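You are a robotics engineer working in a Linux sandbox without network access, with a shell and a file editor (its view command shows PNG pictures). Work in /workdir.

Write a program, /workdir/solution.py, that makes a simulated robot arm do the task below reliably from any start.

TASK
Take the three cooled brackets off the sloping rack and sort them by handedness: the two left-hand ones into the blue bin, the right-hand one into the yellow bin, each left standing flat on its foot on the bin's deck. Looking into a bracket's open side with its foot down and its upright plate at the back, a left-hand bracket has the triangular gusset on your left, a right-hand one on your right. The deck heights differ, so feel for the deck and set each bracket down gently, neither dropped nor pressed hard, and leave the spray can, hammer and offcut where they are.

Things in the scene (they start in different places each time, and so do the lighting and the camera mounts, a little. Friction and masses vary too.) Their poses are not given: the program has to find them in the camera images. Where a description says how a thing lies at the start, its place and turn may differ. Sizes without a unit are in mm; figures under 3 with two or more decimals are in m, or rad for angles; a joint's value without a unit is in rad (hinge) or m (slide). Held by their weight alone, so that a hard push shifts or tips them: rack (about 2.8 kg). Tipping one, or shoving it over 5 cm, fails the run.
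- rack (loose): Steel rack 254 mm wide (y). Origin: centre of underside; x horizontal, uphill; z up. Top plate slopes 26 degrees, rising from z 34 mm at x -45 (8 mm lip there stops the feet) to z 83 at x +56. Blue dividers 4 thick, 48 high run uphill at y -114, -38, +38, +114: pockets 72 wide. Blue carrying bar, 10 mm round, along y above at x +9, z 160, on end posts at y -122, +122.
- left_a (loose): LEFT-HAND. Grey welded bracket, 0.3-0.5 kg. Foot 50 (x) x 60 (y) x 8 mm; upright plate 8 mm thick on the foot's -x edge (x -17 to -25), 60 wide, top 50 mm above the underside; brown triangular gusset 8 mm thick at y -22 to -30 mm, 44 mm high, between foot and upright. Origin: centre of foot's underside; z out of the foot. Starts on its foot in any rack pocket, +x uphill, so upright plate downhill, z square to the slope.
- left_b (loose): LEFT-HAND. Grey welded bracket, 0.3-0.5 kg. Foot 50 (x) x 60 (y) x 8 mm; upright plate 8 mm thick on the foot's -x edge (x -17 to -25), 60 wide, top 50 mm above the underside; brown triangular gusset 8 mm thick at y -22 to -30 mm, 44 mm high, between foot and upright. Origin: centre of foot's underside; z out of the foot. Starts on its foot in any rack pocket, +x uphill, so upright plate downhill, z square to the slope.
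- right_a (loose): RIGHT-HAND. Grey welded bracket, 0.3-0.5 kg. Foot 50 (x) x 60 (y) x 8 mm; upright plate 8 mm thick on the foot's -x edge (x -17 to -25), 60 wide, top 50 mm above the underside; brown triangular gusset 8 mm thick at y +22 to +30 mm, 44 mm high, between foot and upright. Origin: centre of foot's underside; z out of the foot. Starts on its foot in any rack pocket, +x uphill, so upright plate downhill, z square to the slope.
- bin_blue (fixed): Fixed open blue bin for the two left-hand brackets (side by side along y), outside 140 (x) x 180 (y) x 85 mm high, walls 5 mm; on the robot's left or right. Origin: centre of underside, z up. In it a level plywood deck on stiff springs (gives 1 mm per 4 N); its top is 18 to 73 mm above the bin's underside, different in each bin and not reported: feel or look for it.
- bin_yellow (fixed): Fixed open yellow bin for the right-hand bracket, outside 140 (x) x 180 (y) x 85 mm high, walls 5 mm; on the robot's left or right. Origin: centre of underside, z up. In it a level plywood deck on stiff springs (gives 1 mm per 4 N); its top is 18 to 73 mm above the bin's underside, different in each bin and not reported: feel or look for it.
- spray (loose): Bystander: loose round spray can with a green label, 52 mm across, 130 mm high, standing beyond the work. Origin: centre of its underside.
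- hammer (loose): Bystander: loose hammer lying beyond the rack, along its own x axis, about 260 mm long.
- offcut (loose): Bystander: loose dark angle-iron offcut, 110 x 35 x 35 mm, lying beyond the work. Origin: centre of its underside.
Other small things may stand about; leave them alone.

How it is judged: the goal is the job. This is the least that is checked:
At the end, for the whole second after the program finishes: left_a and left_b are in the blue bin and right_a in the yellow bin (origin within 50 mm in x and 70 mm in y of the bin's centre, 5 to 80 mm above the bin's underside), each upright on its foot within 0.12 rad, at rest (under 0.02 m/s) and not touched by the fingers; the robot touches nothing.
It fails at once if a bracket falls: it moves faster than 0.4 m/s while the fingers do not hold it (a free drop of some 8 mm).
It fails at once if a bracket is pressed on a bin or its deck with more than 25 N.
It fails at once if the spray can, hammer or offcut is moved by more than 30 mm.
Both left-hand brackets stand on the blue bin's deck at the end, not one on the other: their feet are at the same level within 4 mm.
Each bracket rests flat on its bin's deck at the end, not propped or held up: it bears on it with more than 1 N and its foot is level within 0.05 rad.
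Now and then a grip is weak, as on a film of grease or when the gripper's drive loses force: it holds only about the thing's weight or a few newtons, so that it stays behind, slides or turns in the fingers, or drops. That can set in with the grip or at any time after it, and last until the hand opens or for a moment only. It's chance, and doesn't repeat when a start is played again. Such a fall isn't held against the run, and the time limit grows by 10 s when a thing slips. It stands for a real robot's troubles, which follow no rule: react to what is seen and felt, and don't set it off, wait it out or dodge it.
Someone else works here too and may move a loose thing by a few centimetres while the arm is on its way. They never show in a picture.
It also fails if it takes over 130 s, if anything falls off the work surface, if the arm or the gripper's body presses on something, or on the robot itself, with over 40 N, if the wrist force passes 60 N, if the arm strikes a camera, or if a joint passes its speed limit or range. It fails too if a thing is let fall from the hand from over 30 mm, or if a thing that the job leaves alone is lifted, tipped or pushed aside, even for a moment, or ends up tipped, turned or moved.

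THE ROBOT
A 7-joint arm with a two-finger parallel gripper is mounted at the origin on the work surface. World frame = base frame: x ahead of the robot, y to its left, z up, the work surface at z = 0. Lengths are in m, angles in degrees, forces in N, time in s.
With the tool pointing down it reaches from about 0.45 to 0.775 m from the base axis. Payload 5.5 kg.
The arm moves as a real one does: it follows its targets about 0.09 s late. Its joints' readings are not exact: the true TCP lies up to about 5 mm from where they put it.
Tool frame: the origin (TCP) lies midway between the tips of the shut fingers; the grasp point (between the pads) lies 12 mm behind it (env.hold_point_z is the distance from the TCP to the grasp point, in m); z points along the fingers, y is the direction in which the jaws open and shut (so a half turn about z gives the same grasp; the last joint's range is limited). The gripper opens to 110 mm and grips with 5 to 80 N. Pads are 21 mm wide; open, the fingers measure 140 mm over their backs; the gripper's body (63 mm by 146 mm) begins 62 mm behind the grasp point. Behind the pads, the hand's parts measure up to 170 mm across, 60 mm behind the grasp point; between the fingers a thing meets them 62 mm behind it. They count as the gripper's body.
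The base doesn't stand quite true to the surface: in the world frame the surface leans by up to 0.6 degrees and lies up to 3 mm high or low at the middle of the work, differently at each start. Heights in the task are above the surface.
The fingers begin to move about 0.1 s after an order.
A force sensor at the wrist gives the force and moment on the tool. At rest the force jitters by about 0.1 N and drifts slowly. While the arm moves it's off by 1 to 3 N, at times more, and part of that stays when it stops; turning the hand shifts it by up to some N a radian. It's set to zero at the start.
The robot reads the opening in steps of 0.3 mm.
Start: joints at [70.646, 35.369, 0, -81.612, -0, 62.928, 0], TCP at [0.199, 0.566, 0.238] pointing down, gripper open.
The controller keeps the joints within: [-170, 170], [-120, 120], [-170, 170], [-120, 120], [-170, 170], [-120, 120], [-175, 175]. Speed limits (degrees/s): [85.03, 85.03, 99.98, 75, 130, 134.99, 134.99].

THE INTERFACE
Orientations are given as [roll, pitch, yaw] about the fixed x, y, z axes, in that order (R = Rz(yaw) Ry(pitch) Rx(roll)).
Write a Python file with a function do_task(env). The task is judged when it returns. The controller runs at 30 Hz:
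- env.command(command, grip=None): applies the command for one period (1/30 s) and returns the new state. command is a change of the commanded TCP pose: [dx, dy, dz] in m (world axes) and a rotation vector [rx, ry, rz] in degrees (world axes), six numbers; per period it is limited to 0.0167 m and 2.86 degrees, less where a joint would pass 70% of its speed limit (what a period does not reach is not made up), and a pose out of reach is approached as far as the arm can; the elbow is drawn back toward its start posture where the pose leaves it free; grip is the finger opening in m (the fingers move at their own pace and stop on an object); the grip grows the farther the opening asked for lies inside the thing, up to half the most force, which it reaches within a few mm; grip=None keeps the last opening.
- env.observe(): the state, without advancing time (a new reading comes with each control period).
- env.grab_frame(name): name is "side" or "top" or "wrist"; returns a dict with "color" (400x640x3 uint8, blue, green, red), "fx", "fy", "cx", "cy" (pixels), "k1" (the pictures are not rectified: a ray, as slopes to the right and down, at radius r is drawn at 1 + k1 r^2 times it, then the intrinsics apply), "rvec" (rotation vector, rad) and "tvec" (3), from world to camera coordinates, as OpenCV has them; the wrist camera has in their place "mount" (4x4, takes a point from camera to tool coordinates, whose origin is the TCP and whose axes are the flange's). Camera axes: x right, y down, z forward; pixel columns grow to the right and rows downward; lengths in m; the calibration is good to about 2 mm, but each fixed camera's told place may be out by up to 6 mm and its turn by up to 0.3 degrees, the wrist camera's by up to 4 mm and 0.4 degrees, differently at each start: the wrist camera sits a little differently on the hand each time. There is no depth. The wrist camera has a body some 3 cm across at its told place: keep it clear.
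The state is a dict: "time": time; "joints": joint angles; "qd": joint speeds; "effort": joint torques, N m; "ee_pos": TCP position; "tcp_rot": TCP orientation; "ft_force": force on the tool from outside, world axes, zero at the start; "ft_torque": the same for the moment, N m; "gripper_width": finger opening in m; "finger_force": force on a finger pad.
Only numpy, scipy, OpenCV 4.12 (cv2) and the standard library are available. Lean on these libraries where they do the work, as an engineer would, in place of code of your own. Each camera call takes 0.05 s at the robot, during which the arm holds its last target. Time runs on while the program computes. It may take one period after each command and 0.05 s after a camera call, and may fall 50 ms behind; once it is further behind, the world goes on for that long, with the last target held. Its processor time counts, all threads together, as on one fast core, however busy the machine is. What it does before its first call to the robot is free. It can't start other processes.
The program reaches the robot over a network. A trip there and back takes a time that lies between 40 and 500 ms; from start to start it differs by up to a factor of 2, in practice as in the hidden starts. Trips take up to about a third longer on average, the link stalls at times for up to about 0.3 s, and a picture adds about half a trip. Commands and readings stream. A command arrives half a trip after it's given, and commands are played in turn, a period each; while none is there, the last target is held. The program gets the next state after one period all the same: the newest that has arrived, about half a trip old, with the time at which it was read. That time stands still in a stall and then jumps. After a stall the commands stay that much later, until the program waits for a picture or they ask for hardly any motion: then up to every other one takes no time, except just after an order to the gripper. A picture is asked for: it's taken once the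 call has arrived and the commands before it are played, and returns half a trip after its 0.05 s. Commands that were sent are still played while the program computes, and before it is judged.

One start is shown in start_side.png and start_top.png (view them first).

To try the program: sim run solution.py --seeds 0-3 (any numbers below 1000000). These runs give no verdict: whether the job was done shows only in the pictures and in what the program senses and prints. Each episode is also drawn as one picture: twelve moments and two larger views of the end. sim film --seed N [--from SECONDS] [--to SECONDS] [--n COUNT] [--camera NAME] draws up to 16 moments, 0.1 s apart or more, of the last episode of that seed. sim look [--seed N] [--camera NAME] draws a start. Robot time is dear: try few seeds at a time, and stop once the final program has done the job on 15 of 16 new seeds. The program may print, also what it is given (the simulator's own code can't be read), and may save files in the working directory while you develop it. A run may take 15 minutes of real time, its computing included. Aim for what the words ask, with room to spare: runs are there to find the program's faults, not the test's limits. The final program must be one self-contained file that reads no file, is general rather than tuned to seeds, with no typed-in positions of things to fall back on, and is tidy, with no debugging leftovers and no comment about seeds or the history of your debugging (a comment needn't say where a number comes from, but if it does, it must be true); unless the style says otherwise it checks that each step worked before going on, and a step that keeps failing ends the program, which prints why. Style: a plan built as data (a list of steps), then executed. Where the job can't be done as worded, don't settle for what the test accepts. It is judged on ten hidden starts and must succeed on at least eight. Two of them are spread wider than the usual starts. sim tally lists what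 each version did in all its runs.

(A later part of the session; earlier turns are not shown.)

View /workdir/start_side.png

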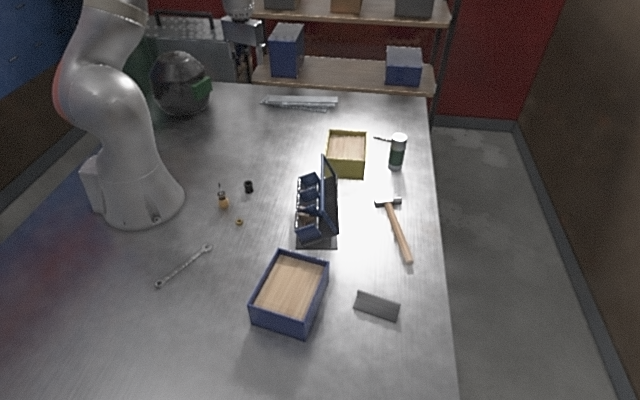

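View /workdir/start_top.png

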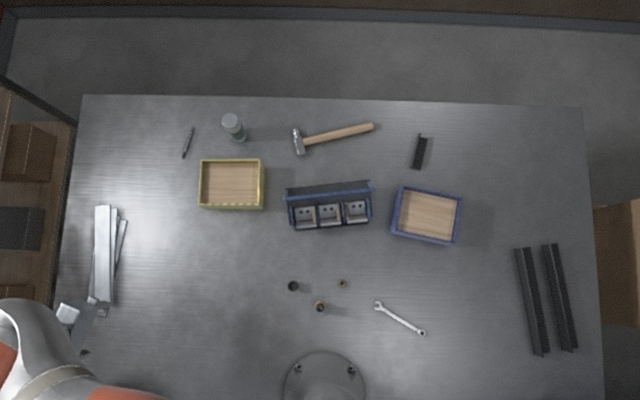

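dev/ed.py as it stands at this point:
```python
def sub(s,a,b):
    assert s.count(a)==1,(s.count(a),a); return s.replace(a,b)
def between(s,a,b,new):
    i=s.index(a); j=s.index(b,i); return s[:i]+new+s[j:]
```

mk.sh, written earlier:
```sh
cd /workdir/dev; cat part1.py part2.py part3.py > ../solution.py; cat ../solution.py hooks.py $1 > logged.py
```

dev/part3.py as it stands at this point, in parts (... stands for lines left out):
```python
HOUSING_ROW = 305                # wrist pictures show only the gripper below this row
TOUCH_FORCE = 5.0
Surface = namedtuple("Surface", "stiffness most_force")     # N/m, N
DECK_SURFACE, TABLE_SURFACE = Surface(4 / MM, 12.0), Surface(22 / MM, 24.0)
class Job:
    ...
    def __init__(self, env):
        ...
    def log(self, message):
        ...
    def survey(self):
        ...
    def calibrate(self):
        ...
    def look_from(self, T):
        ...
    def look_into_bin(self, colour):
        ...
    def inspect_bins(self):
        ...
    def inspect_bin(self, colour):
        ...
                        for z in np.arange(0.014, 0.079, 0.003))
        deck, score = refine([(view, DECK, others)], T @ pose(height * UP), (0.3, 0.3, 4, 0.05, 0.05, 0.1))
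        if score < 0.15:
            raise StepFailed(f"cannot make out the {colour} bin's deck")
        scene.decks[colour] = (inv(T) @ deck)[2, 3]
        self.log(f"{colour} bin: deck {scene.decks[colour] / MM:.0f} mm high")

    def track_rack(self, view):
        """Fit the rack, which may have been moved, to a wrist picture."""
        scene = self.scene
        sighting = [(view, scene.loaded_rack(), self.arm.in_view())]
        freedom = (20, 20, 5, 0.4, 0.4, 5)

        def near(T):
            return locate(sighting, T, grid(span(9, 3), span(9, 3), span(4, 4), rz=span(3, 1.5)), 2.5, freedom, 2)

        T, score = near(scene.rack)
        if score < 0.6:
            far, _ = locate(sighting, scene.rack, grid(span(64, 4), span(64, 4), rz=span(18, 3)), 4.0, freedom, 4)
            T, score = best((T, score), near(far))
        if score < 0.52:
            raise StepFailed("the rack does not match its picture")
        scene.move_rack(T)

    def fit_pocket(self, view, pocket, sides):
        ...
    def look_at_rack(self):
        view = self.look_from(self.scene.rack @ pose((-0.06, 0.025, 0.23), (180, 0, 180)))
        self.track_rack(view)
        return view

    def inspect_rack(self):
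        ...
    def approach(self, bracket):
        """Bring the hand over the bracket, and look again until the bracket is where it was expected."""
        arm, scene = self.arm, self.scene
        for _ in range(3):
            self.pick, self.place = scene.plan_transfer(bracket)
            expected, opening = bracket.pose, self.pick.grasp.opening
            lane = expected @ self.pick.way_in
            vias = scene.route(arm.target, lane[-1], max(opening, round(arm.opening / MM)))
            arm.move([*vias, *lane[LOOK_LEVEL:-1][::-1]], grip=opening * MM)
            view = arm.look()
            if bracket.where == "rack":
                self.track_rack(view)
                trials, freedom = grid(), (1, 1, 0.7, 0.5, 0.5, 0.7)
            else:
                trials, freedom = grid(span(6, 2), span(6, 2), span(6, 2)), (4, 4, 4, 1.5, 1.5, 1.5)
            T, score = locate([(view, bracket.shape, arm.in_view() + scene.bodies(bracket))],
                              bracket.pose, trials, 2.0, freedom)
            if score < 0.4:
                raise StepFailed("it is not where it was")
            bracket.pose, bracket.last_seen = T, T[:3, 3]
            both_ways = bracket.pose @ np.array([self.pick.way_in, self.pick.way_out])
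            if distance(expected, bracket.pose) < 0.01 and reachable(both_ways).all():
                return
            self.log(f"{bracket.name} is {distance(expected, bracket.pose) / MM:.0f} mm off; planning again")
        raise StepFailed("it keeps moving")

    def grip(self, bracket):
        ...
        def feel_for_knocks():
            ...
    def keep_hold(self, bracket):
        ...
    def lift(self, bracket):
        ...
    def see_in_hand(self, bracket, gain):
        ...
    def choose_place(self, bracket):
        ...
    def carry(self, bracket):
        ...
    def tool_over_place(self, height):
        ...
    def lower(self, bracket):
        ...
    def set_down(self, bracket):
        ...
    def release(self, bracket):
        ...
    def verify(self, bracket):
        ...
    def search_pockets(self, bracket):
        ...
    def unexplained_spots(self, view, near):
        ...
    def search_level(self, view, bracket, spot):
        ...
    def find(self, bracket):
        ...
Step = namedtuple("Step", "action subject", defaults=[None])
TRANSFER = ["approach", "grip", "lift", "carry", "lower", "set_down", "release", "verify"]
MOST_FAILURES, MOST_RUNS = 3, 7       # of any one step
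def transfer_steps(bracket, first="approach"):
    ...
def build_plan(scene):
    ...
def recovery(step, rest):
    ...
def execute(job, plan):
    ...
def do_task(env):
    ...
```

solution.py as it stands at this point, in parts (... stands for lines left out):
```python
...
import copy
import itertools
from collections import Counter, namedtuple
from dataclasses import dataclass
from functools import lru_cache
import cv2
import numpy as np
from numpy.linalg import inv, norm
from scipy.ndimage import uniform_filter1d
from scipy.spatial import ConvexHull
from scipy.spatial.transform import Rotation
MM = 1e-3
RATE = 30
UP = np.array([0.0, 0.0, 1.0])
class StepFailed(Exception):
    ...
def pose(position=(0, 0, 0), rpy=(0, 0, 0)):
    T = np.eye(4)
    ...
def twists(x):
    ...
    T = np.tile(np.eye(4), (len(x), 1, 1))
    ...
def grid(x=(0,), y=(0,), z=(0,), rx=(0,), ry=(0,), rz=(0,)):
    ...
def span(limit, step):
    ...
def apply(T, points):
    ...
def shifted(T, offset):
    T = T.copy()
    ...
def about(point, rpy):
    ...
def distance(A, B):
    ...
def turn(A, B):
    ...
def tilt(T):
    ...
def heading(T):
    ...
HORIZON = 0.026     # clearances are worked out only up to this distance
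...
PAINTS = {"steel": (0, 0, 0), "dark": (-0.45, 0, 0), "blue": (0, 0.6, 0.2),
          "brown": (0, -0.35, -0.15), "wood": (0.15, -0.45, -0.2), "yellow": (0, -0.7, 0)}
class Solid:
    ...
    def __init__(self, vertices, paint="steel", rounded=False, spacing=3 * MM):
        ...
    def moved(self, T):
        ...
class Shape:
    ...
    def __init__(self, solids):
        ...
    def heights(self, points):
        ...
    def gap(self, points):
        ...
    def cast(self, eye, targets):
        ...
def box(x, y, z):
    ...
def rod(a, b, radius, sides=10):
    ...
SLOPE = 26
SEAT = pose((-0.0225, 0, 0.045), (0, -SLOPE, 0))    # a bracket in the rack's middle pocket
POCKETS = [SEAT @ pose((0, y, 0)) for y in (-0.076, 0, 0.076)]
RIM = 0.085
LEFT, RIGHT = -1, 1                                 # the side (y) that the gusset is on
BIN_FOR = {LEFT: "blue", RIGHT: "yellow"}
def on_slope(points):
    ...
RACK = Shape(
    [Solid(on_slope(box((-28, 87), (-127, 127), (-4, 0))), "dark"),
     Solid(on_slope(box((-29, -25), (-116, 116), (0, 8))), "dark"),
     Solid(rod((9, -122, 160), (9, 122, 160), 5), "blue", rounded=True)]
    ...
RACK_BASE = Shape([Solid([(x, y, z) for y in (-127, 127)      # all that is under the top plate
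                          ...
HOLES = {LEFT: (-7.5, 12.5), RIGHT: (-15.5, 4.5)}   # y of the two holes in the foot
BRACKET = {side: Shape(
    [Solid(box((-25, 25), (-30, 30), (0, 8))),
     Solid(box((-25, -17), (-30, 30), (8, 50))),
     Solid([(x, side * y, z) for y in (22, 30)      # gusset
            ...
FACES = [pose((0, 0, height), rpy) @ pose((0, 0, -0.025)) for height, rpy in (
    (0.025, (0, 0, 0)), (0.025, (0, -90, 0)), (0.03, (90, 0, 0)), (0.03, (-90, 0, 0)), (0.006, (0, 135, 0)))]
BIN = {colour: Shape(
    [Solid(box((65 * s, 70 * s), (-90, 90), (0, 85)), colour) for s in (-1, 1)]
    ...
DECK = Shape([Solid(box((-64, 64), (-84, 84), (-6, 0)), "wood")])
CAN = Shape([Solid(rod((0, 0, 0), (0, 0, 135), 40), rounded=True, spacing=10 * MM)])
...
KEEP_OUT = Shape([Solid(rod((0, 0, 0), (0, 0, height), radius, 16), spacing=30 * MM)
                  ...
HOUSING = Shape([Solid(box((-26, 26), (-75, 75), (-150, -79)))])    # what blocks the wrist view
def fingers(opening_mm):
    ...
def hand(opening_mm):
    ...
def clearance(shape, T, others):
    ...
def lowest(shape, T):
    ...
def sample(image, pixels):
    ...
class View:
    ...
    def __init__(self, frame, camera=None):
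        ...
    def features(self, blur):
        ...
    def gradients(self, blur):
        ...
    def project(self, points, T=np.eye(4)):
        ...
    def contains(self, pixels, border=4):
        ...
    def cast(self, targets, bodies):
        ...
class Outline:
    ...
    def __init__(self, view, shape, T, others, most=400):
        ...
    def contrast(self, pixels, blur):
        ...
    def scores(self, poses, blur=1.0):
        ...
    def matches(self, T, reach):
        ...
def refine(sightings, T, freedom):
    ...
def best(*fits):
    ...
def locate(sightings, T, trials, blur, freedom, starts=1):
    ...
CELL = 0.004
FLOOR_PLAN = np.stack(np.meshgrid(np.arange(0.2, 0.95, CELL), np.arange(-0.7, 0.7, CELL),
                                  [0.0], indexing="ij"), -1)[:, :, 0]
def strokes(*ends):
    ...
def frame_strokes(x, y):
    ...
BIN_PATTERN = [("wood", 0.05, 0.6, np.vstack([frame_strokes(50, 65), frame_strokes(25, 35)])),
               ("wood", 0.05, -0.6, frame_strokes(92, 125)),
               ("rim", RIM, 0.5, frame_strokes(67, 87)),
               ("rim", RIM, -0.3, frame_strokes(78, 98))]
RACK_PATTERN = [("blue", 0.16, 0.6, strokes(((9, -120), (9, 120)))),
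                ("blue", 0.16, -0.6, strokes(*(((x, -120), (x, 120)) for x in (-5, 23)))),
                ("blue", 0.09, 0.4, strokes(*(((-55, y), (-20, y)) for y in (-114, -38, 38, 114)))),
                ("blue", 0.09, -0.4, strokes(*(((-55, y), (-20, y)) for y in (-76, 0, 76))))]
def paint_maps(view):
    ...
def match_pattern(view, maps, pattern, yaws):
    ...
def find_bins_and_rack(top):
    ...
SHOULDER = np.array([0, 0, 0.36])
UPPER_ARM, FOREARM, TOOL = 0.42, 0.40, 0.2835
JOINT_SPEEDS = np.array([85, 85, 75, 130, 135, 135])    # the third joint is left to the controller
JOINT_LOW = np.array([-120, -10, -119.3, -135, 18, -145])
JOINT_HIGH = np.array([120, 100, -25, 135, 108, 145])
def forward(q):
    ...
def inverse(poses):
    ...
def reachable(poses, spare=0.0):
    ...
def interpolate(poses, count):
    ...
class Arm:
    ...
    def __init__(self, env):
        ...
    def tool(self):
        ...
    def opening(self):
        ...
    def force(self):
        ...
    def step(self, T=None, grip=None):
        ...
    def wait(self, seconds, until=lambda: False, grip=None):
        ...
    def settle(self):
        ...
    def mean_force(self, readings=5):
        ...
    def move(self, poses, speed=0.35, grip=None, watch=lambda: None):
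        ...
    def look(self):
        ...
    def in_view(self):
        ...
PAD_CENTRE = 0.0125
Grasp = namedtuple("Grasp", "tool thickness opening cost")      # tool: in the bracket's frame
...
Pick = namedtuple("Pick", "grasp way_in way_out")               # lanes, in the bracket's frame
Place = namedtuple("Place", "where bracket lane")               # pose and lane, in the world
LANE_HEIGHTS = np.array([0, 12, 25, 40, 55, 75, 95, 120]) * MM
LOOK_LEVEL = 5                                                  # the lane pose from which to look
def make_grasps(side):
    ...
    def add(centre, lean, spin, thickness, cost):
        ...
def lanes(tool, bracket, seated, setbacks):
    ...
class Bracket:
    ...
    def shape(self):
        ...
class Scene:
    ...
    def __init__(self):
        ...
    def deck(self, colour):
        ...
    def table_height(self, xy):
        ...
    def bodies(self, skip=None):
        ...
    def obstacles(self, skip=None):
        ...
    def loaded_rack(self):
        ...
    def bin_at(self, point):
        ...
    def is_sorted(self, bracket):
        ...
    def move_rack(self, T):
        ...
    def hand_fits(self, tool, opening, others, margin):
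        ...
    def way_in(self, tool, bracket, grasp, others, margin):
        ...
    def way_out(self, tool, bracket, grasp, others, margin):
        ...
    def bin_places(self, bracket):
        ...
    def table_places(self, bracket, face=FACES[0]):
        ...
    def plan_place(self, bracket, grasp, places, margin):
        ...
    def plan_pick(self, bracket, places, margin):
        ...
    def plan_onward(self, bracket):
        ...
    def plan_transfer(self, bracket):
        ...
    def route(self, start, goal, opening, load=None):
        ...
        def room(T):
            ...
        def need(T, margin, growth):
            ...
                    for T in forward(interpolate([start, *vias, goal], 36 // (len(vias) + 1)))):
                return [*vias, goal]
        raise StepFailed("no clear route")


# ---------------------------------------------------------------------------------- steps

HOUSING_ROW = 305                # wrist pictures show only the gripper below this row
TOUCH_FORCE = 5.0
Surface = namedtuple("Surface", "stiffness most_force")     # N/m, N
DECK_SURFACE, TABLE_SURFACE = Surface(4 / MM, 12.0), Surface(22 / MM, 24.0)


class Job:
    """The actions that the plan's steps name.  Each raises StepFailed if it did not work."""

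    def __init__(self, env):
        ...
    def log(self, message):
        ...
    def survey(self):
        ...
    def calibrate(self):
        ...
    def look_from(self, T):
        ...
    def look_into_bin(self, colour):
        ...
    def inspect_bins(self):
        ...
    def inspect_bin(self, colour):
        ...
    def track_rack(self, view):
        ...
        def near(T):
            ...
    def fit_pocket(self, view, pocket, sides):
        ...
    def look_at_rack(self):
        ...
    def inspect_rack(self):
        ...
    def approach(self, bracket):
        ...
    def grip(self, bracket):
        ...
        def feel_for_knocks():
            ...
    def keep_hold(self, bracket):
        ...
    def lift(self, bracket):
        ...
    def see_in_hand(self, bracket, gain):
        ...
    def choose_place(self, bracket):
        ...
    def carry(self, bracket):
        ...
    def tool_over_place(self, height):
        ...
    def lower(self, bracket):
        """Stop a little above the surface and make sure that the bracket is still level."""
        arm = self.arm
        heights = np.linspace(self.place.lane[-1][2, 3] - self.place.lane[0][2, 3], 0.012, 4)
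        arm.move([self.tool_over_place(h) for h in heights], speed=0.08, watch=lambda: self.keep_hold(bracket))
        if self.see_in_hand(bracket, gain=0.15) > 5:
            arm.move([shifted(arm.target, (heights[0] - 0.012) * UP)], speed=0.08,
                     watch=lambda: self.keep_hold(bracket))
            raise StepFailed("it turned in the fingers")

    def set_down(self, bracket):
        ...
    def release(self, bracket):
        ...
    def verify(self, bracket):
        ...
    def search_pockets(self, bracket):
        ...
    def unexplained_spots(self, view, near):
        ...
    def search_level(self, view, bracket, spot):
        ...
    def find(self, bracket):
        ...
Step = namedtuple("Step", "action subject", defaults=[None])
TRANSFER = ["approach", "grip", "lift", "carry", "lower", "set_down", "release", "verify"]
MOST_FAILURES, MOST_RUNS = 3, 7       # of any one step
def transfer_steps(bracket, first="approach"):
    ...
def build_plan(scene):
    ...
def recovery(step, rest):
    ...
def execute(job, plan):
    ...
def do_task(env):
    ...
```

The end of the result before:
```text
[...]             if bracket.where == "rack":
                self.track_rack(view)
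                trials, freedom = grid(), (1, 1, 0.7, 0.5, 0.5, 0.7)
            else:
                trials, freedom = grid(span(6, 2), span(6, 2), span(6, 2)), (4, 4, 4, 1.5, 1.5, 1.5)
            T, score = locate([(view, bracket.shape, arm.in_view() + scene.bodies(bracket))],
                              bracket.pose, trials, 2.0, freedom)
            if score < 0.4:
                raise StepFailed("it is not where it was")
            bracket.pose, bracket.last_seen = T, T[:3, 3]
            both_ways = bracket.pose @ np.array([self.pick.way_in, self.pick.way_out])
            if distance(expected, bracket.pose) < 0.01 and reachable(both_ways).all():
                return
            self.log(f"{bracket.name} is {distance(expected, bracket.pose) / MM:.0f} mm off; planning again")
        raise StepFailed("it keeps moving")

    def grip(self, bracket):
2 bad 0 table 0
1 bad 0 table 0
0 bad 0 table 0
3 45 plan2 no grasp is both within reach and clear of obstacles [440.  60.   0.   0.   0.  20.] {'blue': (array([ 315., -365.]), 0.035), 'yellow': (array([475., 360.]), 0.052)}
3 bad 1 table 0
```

```bash
cd /workdir/dev; python3 - <<'E'
from ed import *
s=open('part3.py').read()
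s=sub(s,"def track_rack(self, view):","def track_rack(self, view, least_score):")
s=sub(s,"if score < 0.52:","if score < least_score:")
s=sub(s,"        self.track_rack(view)\n        return view","        self.track_rack(view, least_score=0.42)\n        return view")
s=sub(s,"self.track_rack(view)","self.track_rack(view, least_score=0.52)")
open('part3.py','w').write(s)
E
sed -i "s/3507:\[[^]]*\]/3507:[('carry',32,.02,6),('none',),('carry',10,.0082,5)]/; s/1315:\[[^]]*\]/1315:[('lower',14,.02,6),('carry',10,.0079,8),('none',)]/" drops.py; sh mk.sh drops.py; cd ..; sim run dev/logged.py --seeds 20-21
```

```text
seed 20: ran (80.53 s, 1.62 s of it while the program computed)
  peaks (forces smoothed over 0.04 s; joint_speed as a share of its limit): {'wrist_N': 8.94, 'joint_speed': 0.47}
  printed:
    rack [644.0, -60.0, 0.0, 0.0, 0.0, -8.0] bins {'blue': [416.0, 308.0, 0.0, 0.0, 0.0, 10.0], 'yellow': [440.0, -428.0, 0.0, 0.0, 0.0, -5.0]} can [[776.0, 180.0]] spots 124
       5.4 s  blue bin: deck 41 mm high
       8.5 s  yellow bin: deck 31 mm high
      10.8 s  bracket 1 is left-hand
      10.8 s  bracket 2 is left-hand
      10.8 s  bracket 3 is right-hand
       grasp roll 15 tip 0 [-21.   0.  34.] blue
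       INJECT ('carry', 32, 0.02, 6)
      19.7 s  carry bracket 1 failed: it slipped out of the fingers
      22.2 s  found bracket 1 (table), tilted 1 degrees
       grasp roll -0 tip 0 [-21.   0.  34.] blue
      36.2 s  bracket 1 set down with 11 N, +3.9 mm from the expected height
      40.7 s  bracket 1 stands in the blue bin
       grasp roll -10 tip 0 [-21.   0.  34.] yellow
      55.3 s  bracket 3 set down with 11 N, +4.1 mm from the expected height
      59.8 s  bracket 3 stands in the yellow bin
       grasp roll -15 tip 0 [-21.   0.  34.] blue
       INJECT ('carry', 10, 0.0082, 5)
      74.5 s  bracket 2 set down with 11 N, +3.8 mm from the expected height
      79.0 s  bracket 2 stands in the blue bin
      79.0 s  all three brackets are sorted
    /workdir/dev/rec/021_3507.pkl
seed 21: ran (72.07 s, 1.33 s of it while the program computed)
  peaks (forces smoothed over 0.04 s; joint_speed as a share of its limit): {'wrist_N': 17.32, 'joint_speed': 0.52}
  printed:
    rack [664.0, -44.0, 0.0, 0.0, 0.0, -8.0] bins {'blue': [372.0, 372.0, 0.0, 0.0, 0.0, -10.0], 'yellow': [568.0, -400.0, 0.0, 0.0, 0.0, 5.0]} can [[700.0, 244.0]] spots 146
       6.3 s  blue bin: deck 60 mm high
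       9.9 s  yellow bin: deck 49 mm high
      12.2 s  bracket 1 is left-hand
      12.2 s  bracket 2 is left-hand
      12.2 s  bracket 3 is right-hand
       grasp roll 15 tip 0 [-21.   0.  34.] blue
       INJECT ('lower', 14, 0.02, 6)
      25.5 s  bracket 1 set down with 16 N, +6.3 mm from the expected height
      30.0 s  bracket 1 stands in the blue bin
       grasp roll -10 tip 0 [-21.   0.  34.] yellow
       INJECT ('carry', 10, 0.0079, 8)
      45.8 s  bracket 3 set down with 11 N, +1.2 mm from the expected height
      50.3 s  bracket 3 stands in the yellow bin
       grasp roll -15 tip 0 [-21.   0.  34.] blue
      66.0 s  bracket 2 set down with 11 N, +0.5 mm from the expected height
      70.5 s  bracket 2 stands in the blue bin
      70.5 s  all three brackets are sorted
    /workdir/dev/rec/020_1315.pkl
seed 20 drawn, picture: /workdir/pics/film_38_20.png
seed 21 drawn, picture: /workdir/pics/film_38_21.png
2 run
```

```bash
cd /workdir/dev; python3 - <<'E'
from ed import *
s=open('part3.py').read()
s=sub(s,"TOUCH_FORCE = 5.0\n","FEEL_FROM = 0.014               # height over the expected surface at which feeling for it starts\nTOUCH_FORCE = 5.0               # N\n")
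s=sub(s,"HOUSING_ROW = 305                #","HOUSING_ROW = 305               #")
s=sub(s,"[2, 3], 0.012, 4)","[2, 3], FEEL_FROM, 4)"); s=sub(s,"(heights[0] - 0.012)","(heights[0] - FEEL_FROM)")
open('part3.py','w').write(s)
E
sh mk.sh; cd ..; md5sum solution.py; sim run solution.py --seeds 1000-1007 | grep -v "hand$\|deck .* high\|printed"
```

```text
8ac4d54d9047203b3838c0b60f385b2a  solution.py
seed 1000: ran (64.63 s, 1.01 s of it while the program computed)
  peaks (forces smoothed over 0.04 s; joint_speed as a share of its limit): {'wrist_N': 7.95, 'joint_speed': 0.47}
      22.9 s  bracket 1 set down with 10 N, +2.9 mm from the expected height
      27.4 s  bracket 1 stands in the yellow bin
      41.4 s  bracket 3 set down with 10 N, +2.7 mm from the expected height
      45.8 s  bracket 3 stands in the blue bin
      58.9 s  bracket 2 set down with 11 N, +1.6 mm from the expected height
      63.2 s  bracket 2 stands in the blue bin
      63.2 s  all three brackets are sorted
seed 1001: ran (68.74 s, 0.89 s of it while the program computed)
  peaks (forces smoothed over 0.04 s; joint_speed as a share of its limit): {'wrist_N': 14.6, 'joint_speed': 0.46}
      24.8 s  bracket 1 set down with 11 N, -1.2 mm from the expected height
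      29.3 s  bracket 1 stands in the yellow bin
      44.8 s  bracket 3 set down with 11 N, +4.6 mm from the expected height
      49.2 s  bracket 3 stands in the blue bin
      62.9 s  bracket 2 set down with 11 N, +2.8 mm from the expected height
      67.3 s  bracket 2 stands in the blue bin
      67.3 s  all three brackets are sorted
seed 1002: ran (71.18 s, 2.13 s of it while the program computed)
  peaks (forces smoothed over 0.04 s; joint_speed as a share of its limit): {'wrist_N': 12.99, 'joint_speed': 0.52}
      24.9 s  bracket 1 set down with 11 N, +3.8 mm from the expected height
      29.5 s  bracket 1 stands in the yellow bin
      45.3 s  bracket 3 set down with 11 N, +2.3 mm from the expected height
      50.0 s  bracket 3 stands in the blue bin
      65.0 s  bracket 2 set down with 10 N, +2.2 mm from the expected height
      69.8 s  bracket 2 stands in the blue bin
      69.8 s  all three brackets are sorted
seed 1003: ran (73.41 s, 1.15 s of it while the program computed)
  peaks (forces smoothed over 0.04 s; joint_speed as a share of its limit): {'wrist_N': 8.77, 'joint_speed': 0.48}
      27.4 s  bracket 1 set down with 10 N, +0.2 mm from the expected height
      32.0 s  bracket 1 stands in the yellow bin
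      47.3 s  bracket 3 set down with 11 N, +3.7 mm from the expected height
      52.0 s  bracket 3 stands in the blue bin
      67.2 s  bracket 2 set down with 11 N, +5.1 mm from the expected height
      71.9 s  bracket 2 stands in the blue bin
      71.9 s  all three brackets are sorted
seed 1004: ran (72.21 s, 1.46 s of it while the program computed)
  peaks (forces smoothed over 0.04 s; joint_speed as a share of its limit): {'wrist_N': 8.03, 'joint_speed': 0.54}
      25.7 s  bracket 1 set down with 10 N, +1.5 mm from the expected height
      30.1 s  bracket 1 stands in the blue bin
      46.2 s  bracket 3 set down with 10 N, +2.6 mm from the expected height
      50.5 s  bracket 3 stands in the blue bin
      66.1 s  bracket 2 set down with 11 N, +4.7 mm from the expected height
      70.7 s  bracket 2 stands in the yellow bin
      70.7 s  all three brackets are sorted
seed 1005: ran (69.13 s, 1.25 s of it while the program computed)
  peaks (forces smoothed over 0.04 s; joint_speed as a share of its limit): {'wrist_N': 13.25, 'joint_speed': 0.5}
      25.3 s  bracket 1 set down with 11 N, +5.2 mm from the expected height
      29.9 s  bracket 1 stands in the yellow bin
      44.5 s  bracket 3 set down with 11 N, +1.5 mm from the expected height
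      49.0 s  bracket 3 stands in the blue bin
      63.2 s  bracket 2 set down with 10 N, +0.6 mm from the expected height
      67.7 s  bracket 2 stands in the blue bin
      67.7 s  all three brackets are sorted
seed 1006: ran (80.86 s, 2.46 s of it while the program computed)
  peaks (forces smoothed over 0.04 s; joint_speed as a share of its limit): {'wrist_N': 10.87, 'joint_speed': 0.5}
      28.3 s  bracket 1 set down with 10 N, +5.3 mm from the expected height
      33.2 s  bracket 1 stands in the blue bin
      50.9 s  bracket 3 set down with 7 N, +2.1 mm from the expected height
      55.7 s  bracket 3 stands in the yellow bin
      74.4 s  bracket 2 set down with 10 N, +4.2 mm from the expected height
      79.4 s  bracket 2 stands in the blue bin
      79.4 s  all three brackets are sorted
seed 1007: ran (76.97 s, 2.39 s of it while the program computed)
  peaks (forces smoothed over 0.04 s; joint_speed as a share of its limit): {'wrist_N': 15.11, 'joint_speed': 0.5}
      28.4 s  bracket 1 set down with 11 N, +2.9 mm from the expected height
      33.1 s  bracket 1 stands in the blue bin
      48.8 s  bracket 3 set down with 10 N, +0.6 mm from the expected height
      53.4 s  bracket 3 stands in the blue bin
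      70.7 s  bracket 2 set down with 10 N, +4.9 mm from the expected height
      75.5 s  bracket 2 stands in the yellow bin
      75.5 s  all three brackets are sorted
seed 1000 drawn, picture: /workdir/pics/film_46_1000.png
seed 1001 drawn, picture: /workdir/pics/film_46_1001.png
seed 1002 drawn, picture: /workdir/pics/film_46_1002.png
seed 1003 drawn, picture: /workdir/pics/film_46_1003.png
seed 1004 drawn, picture: /workdir/pics/film_46_1004.png
seed 1005 drawn, picture: /workdir/pics/film_46_1005.png
seed 1006 drawn, picture: /workdir/pics/film_46_1006.png
seed 1007 drawn, picture: /workdir/pics/film_46_1007.png
8 run
```

```bash
cd /workdir; sim run solution.py --seeds 1008-1015 | grep -v "hand$\|deck .* high\|printed"; python3 - <<'E'
import cv2,glob,numpy as np
for k,rg in enumerate((range(1000,1008),range(1008,1016))):
    ims=[cv2.resize(cv2.imread(glob.glob(f'pics/film_*_{s}.png')[0])[675:],None,fx=.8,fy=.8,interpolation=cv2.INTER_AREA) for s in rg]
    cv2.imwrite(f'/tmp/e{k}.png',np.vstack([np.hstack(ims[i:i+2]) for i in range(0,8,2)]))
E
```

View /tmp/e0.png

View /tmp/e1.png

```text
seed 1008: ran (95.45 s, 2.13 s of it while the program computed)
  peaks (forces smoothed over 0.04 s; joint_speed as a share of its limit): {'wrist_N': 18.31, 'joint_speed': 0.5}
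      27.9 s  bracket 1 set down with 10 N, +2.9 mm from the expected height
      32.9 s  bracket 1 stands in the blue bin
      52.4 s  bracket 3 set down with 21 N, +1.9 mm from the expected height
      67.8 s  bracket 3 set down with 11 N, +2.3 mm from the expected height
      72.4 s  bracket 3 stands in the blue bin
      89.3 s  bracket 2 set down with 10 N, +6.1 mm from the expected height
      94.0 s  bracket 2 stands in the yellow bin
      94.0 s  all three brackets are sorted
seed 1009: ran (68.7 s, 1.06 s of it while the program computed)
  peaks (forces smoothed over 0.04 s; joint_speed as a share of its limit): {'wrist_N': 10.27, 'joint_speed': 0.48}
      25.2 s  bracket 1 set down with 11 N, +1.3 mm from the expected height
      29.7 s  bracket 1 stands in the blue bin
      44.1 s  bracket 3 set down with 10 N, +3.8 mm from the expected height
      48.4 s  bracket 3 stands in the yellow bin
      62.8 s  bracket 2 set down with 11 N, +0.5 mm from the expected height
      67.3 s  bracket 2 stands in the blue bin
      67.3 s  all three brackets are sorted
seed 1010: ran (69.18 s, 1.3 s of it while the program computed)
  peaks (forces smoothed over 0.04 s; joint_speed as a share of its limit): {'wrist_N': 7.84, 'joint_speed': 0.5}
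      23.8 s  bracket 1 set down with 11 N, +4.2 mm from the expected height
      28.3 s  bracket 1 stands in the yellow bin
      43.3 s  bracket 3 set down with 11 N, +2.6 mm from the expected height
      47.7 s  bracket 3 stands in the blue bin
      63.3 s  bracket 2 set down with 10 N, +2.2 mm from the expected height
      67.8 s  bracket 2 stands in the blue bin
      67.8 s  all three brackets are sorted
seed 1011: ran (70.17 s, 1.12 s of it while the program computed)
  peaks (forces smoothed over 0.04 s; joint_speed as a share of its limit): {'wrist_N': 7.91, 'joint_speed': 0.48}
      25.9 s  bracket 1 set down with 11 N, +3.3 mm from the expected height
      30.4 s  bracket 1 stands in the blue bin
      44.7 s  bracket 3 set down with 10 N, +4.5 mm from the expected height
      49.2 s  bracket 3 stands in the yellow bin
      64.1 s  bracket 2 set down with 11 N, +4.1 mm from the expected height
      68.8 s  bracket 2 stands in the blue bin
      68.8 s  all three brackets are sorted
seed 1012: ran (70.0 s, 1.98 s of it while the program computed)
  peaks (forces smoothed over 0.04 s; joint_speed as a share of its limit): {'wrist_N': 8.0, 'joint_speed': 0.54}
      25.1 s  bracket 1 set down with 11 N, +2.3 mm from the expected height
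      29.8 s  bracket 1 stands in the yellow bin
      44.1 s  bracket 3 set down with 11 N, +0.7 mm from the expected height
      48.4 s  bracket 3 stands in the blue bin
      64.3 s  bracket 2 set down with 11 N, +0.7 mm from the expected height
      68.6 s  bracket 2 stands in the blue bin
      68.6 s  all three brackets are sorted
seed 1013: ran (63.7 s, 1.46 s of it while the program computed)
  peaks (forces smoothed over 0.04 s; joint_speed as a share of its limit): {'wrist_N': 14.21, 'joint_speed': 0.47}
      23.1 s  bracket 1 set down with 11 N, +0.9 mm from the expected height
      27.4 s  bracket 1 stands in the yellow bin
      40.8 s  bracket 3 set down with 11 N, +2.2 mm from the expected height
      45.1 s  bracket 3 stands in the blue bin
      57.8 s  bracket 2 set down with 11 N, +2.9 mm from the expected height
      62.2 s  bracket 2 stands in the blue bin
      62.2 s  all three brackets are sorted
seed 1014: ran (76.82 s, 1.28 s of it while the program computed)
  peaks (forces smoothed over 0.04 s; joint_speed as a share of its limit): {'wrist_N': 7.22, 'joint_speed': 0.5}
      24.9 s  bracket 1 set down with 11 N, +4.5 mm from the expected height
      29.4 s  bracket 1 stands in the yellow bin
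      34.9 s  lift bracket 3 failed: it slipped out of the fingers
      37.3 s  found bracket 3 (rack), tilted 26 degrees
      51.7 s  bracket 3 set down with 10 N, +4.9 mm from the expected height
      56.4 s  bracket 3 stands in the blue bin
      70.7 s  bracket 2 set down with 10 N, +3.3 mm from the expected height
      75.3 s  bracket 2 stands in the blue bin
      75.3 s  all three brackets are sorted
seed 1015: ran (71.44 s, 1.31 s of it while the program computed)
  peaks (forces smoothed over 0.04 s; joint_speed as a share of its limit): {'wrist_N': 14.11, 'joint_speed': 0.52}
      26.2 s  bracket 1 set down with 10 N, +3.2 mm from the expected height
      30.6 s  bracket 1 stands in the blue bin
      45.5 s  bracket 3 set down with 10 N, +4.7 mm from the expected height
      50.1 s  bracket 3 stands in the yellow bin
      65.5 s  bracket 2 set down with 10 N, +4.3 mm from the expected height
      70.0 s  bracket 2 stands in the blue bin
      70.0 s  all three brackets are sorted
seed 1008 drawn, picture: /workdir/pics/film_54_1008.png
seed 1009 drawn, picture: /workdir/pics/film_54_1009.png
seed 1010 drawn, picture: /workdir/pics/film_54_1010.png
seed 1011 drawn, picture: /workdir/pics/film_54_1011.png
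seed 1012 drawn, picture: /workdir/pics/film_54_1012.png
seed 1013 drawn, picture: /workdir/pics/film_54_1013.png
seed 1014 drawn, picture: /workdir/pics/film_54_1014.png
seed 1015 drawn, picture: /workdir/pics/film_54_1015.png
8 run
```

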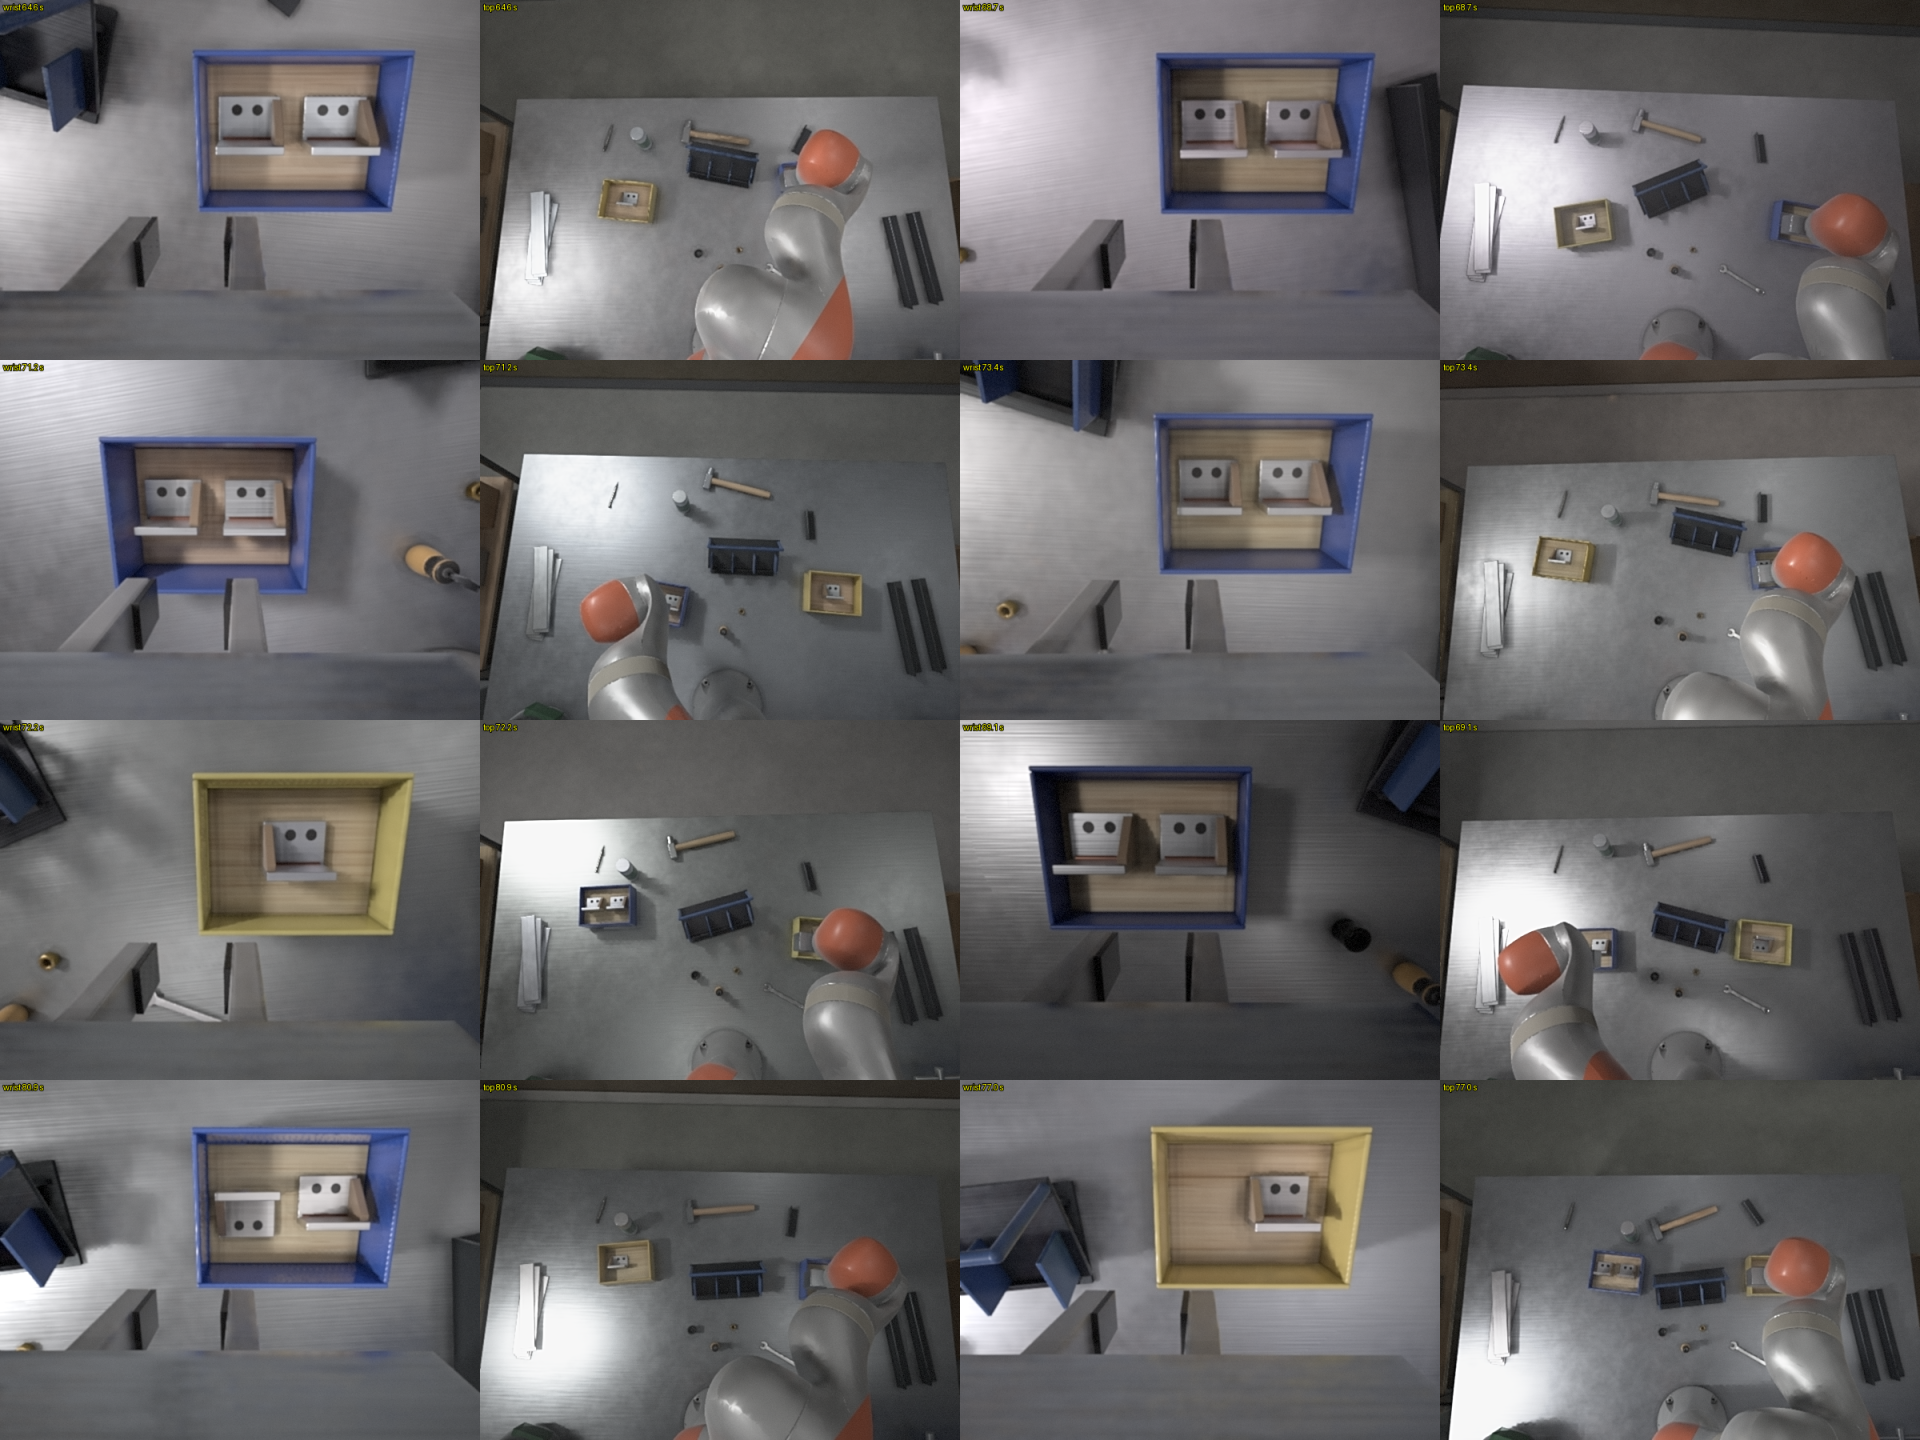

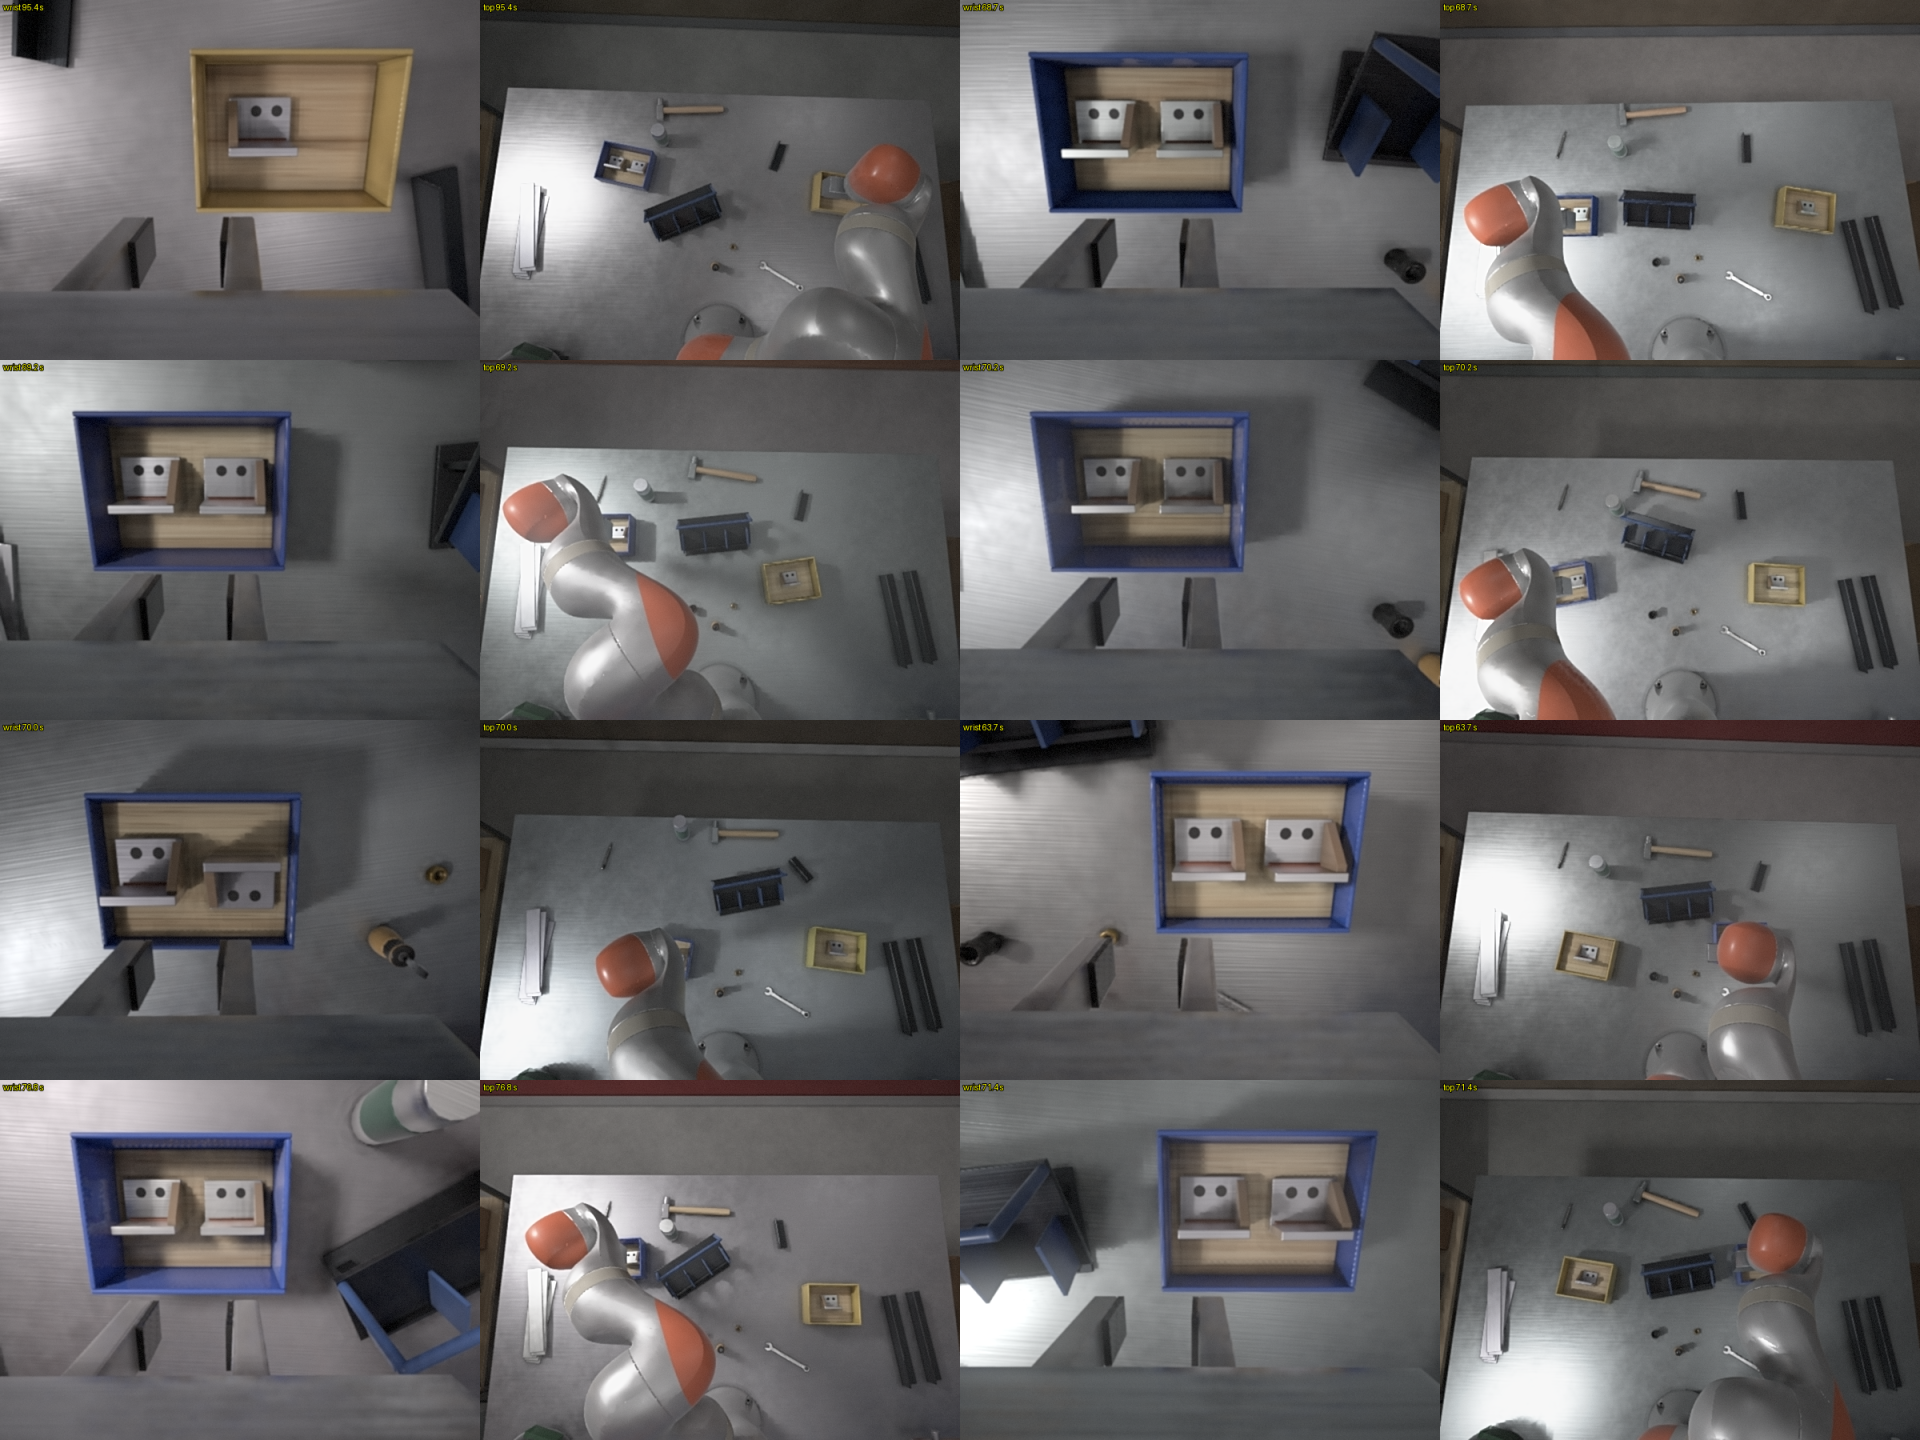

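```bash
cd /workdir && md5sum solution.py && wc -l solution.py && sim tally
```

```text
8ac4d54d9047203b3838c0b60f385b2a  solution.py
1310 solution.py
version 1, dev/probe0.py: 1 runs, on seeds 0; peak wrist force 1 N, highest fall 0 mm, largest shift of a thing to be left alone 0 mm
version 2, dev/probe1.py: 14 runs, on seeds 1-14; peak wrist force 0 N, highest fall 0 mm, largest shift of a thing to be left alone 0 mm
version 3, dev/probe2.py: 1 runs, on seeds 0; peak wrist force 2 N, highest fall 0 mm, largest shift of a thing to be left alone 0 mm
version 4, dev/logged.py: 6 runs, on seeds 0,6-9,13; peak wrist force 15 N, highest fall 0 mm, largest shift of a thing to be left alone 0 mm
version 5, dev/logged.py: 1 runs, on seeds 9; peak wrist force 15 N, highest fall 0 mm, largest shift of a thing to be left alone 0 mm
version 6, dev/logged.py: 2 runs, on seeds 7-8; peak wrist force 39 N, highest fall 13 mm, largest shift of a thing to be left alone 21 mm
version 7, dev/logged.py: 8 runs, on seeds 7-8,20-25; peak wrist force 14 N, highest fall 0 mm, largest shift of a thing to be left alone 1 mm
version 8, dev/logged.py: 3 runs, on seeds 20-21,23; peak wrist force 17 N, highest fall 55 mm, largest shift of a thing to be left alone 0 mm
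version 9, dev/logged.py: 2 runs, on seeds 20-21; peak wrist force 17 N, highest fall 152 mm, largest shift of a thing to be left alone 0 mm
version 10, solution.py as it stands: 16 runs, on seeds 1000-1015; peak wrist force 18 N, highest fall 0 mm, largest shift of a thing to be left alone 0 mm
```

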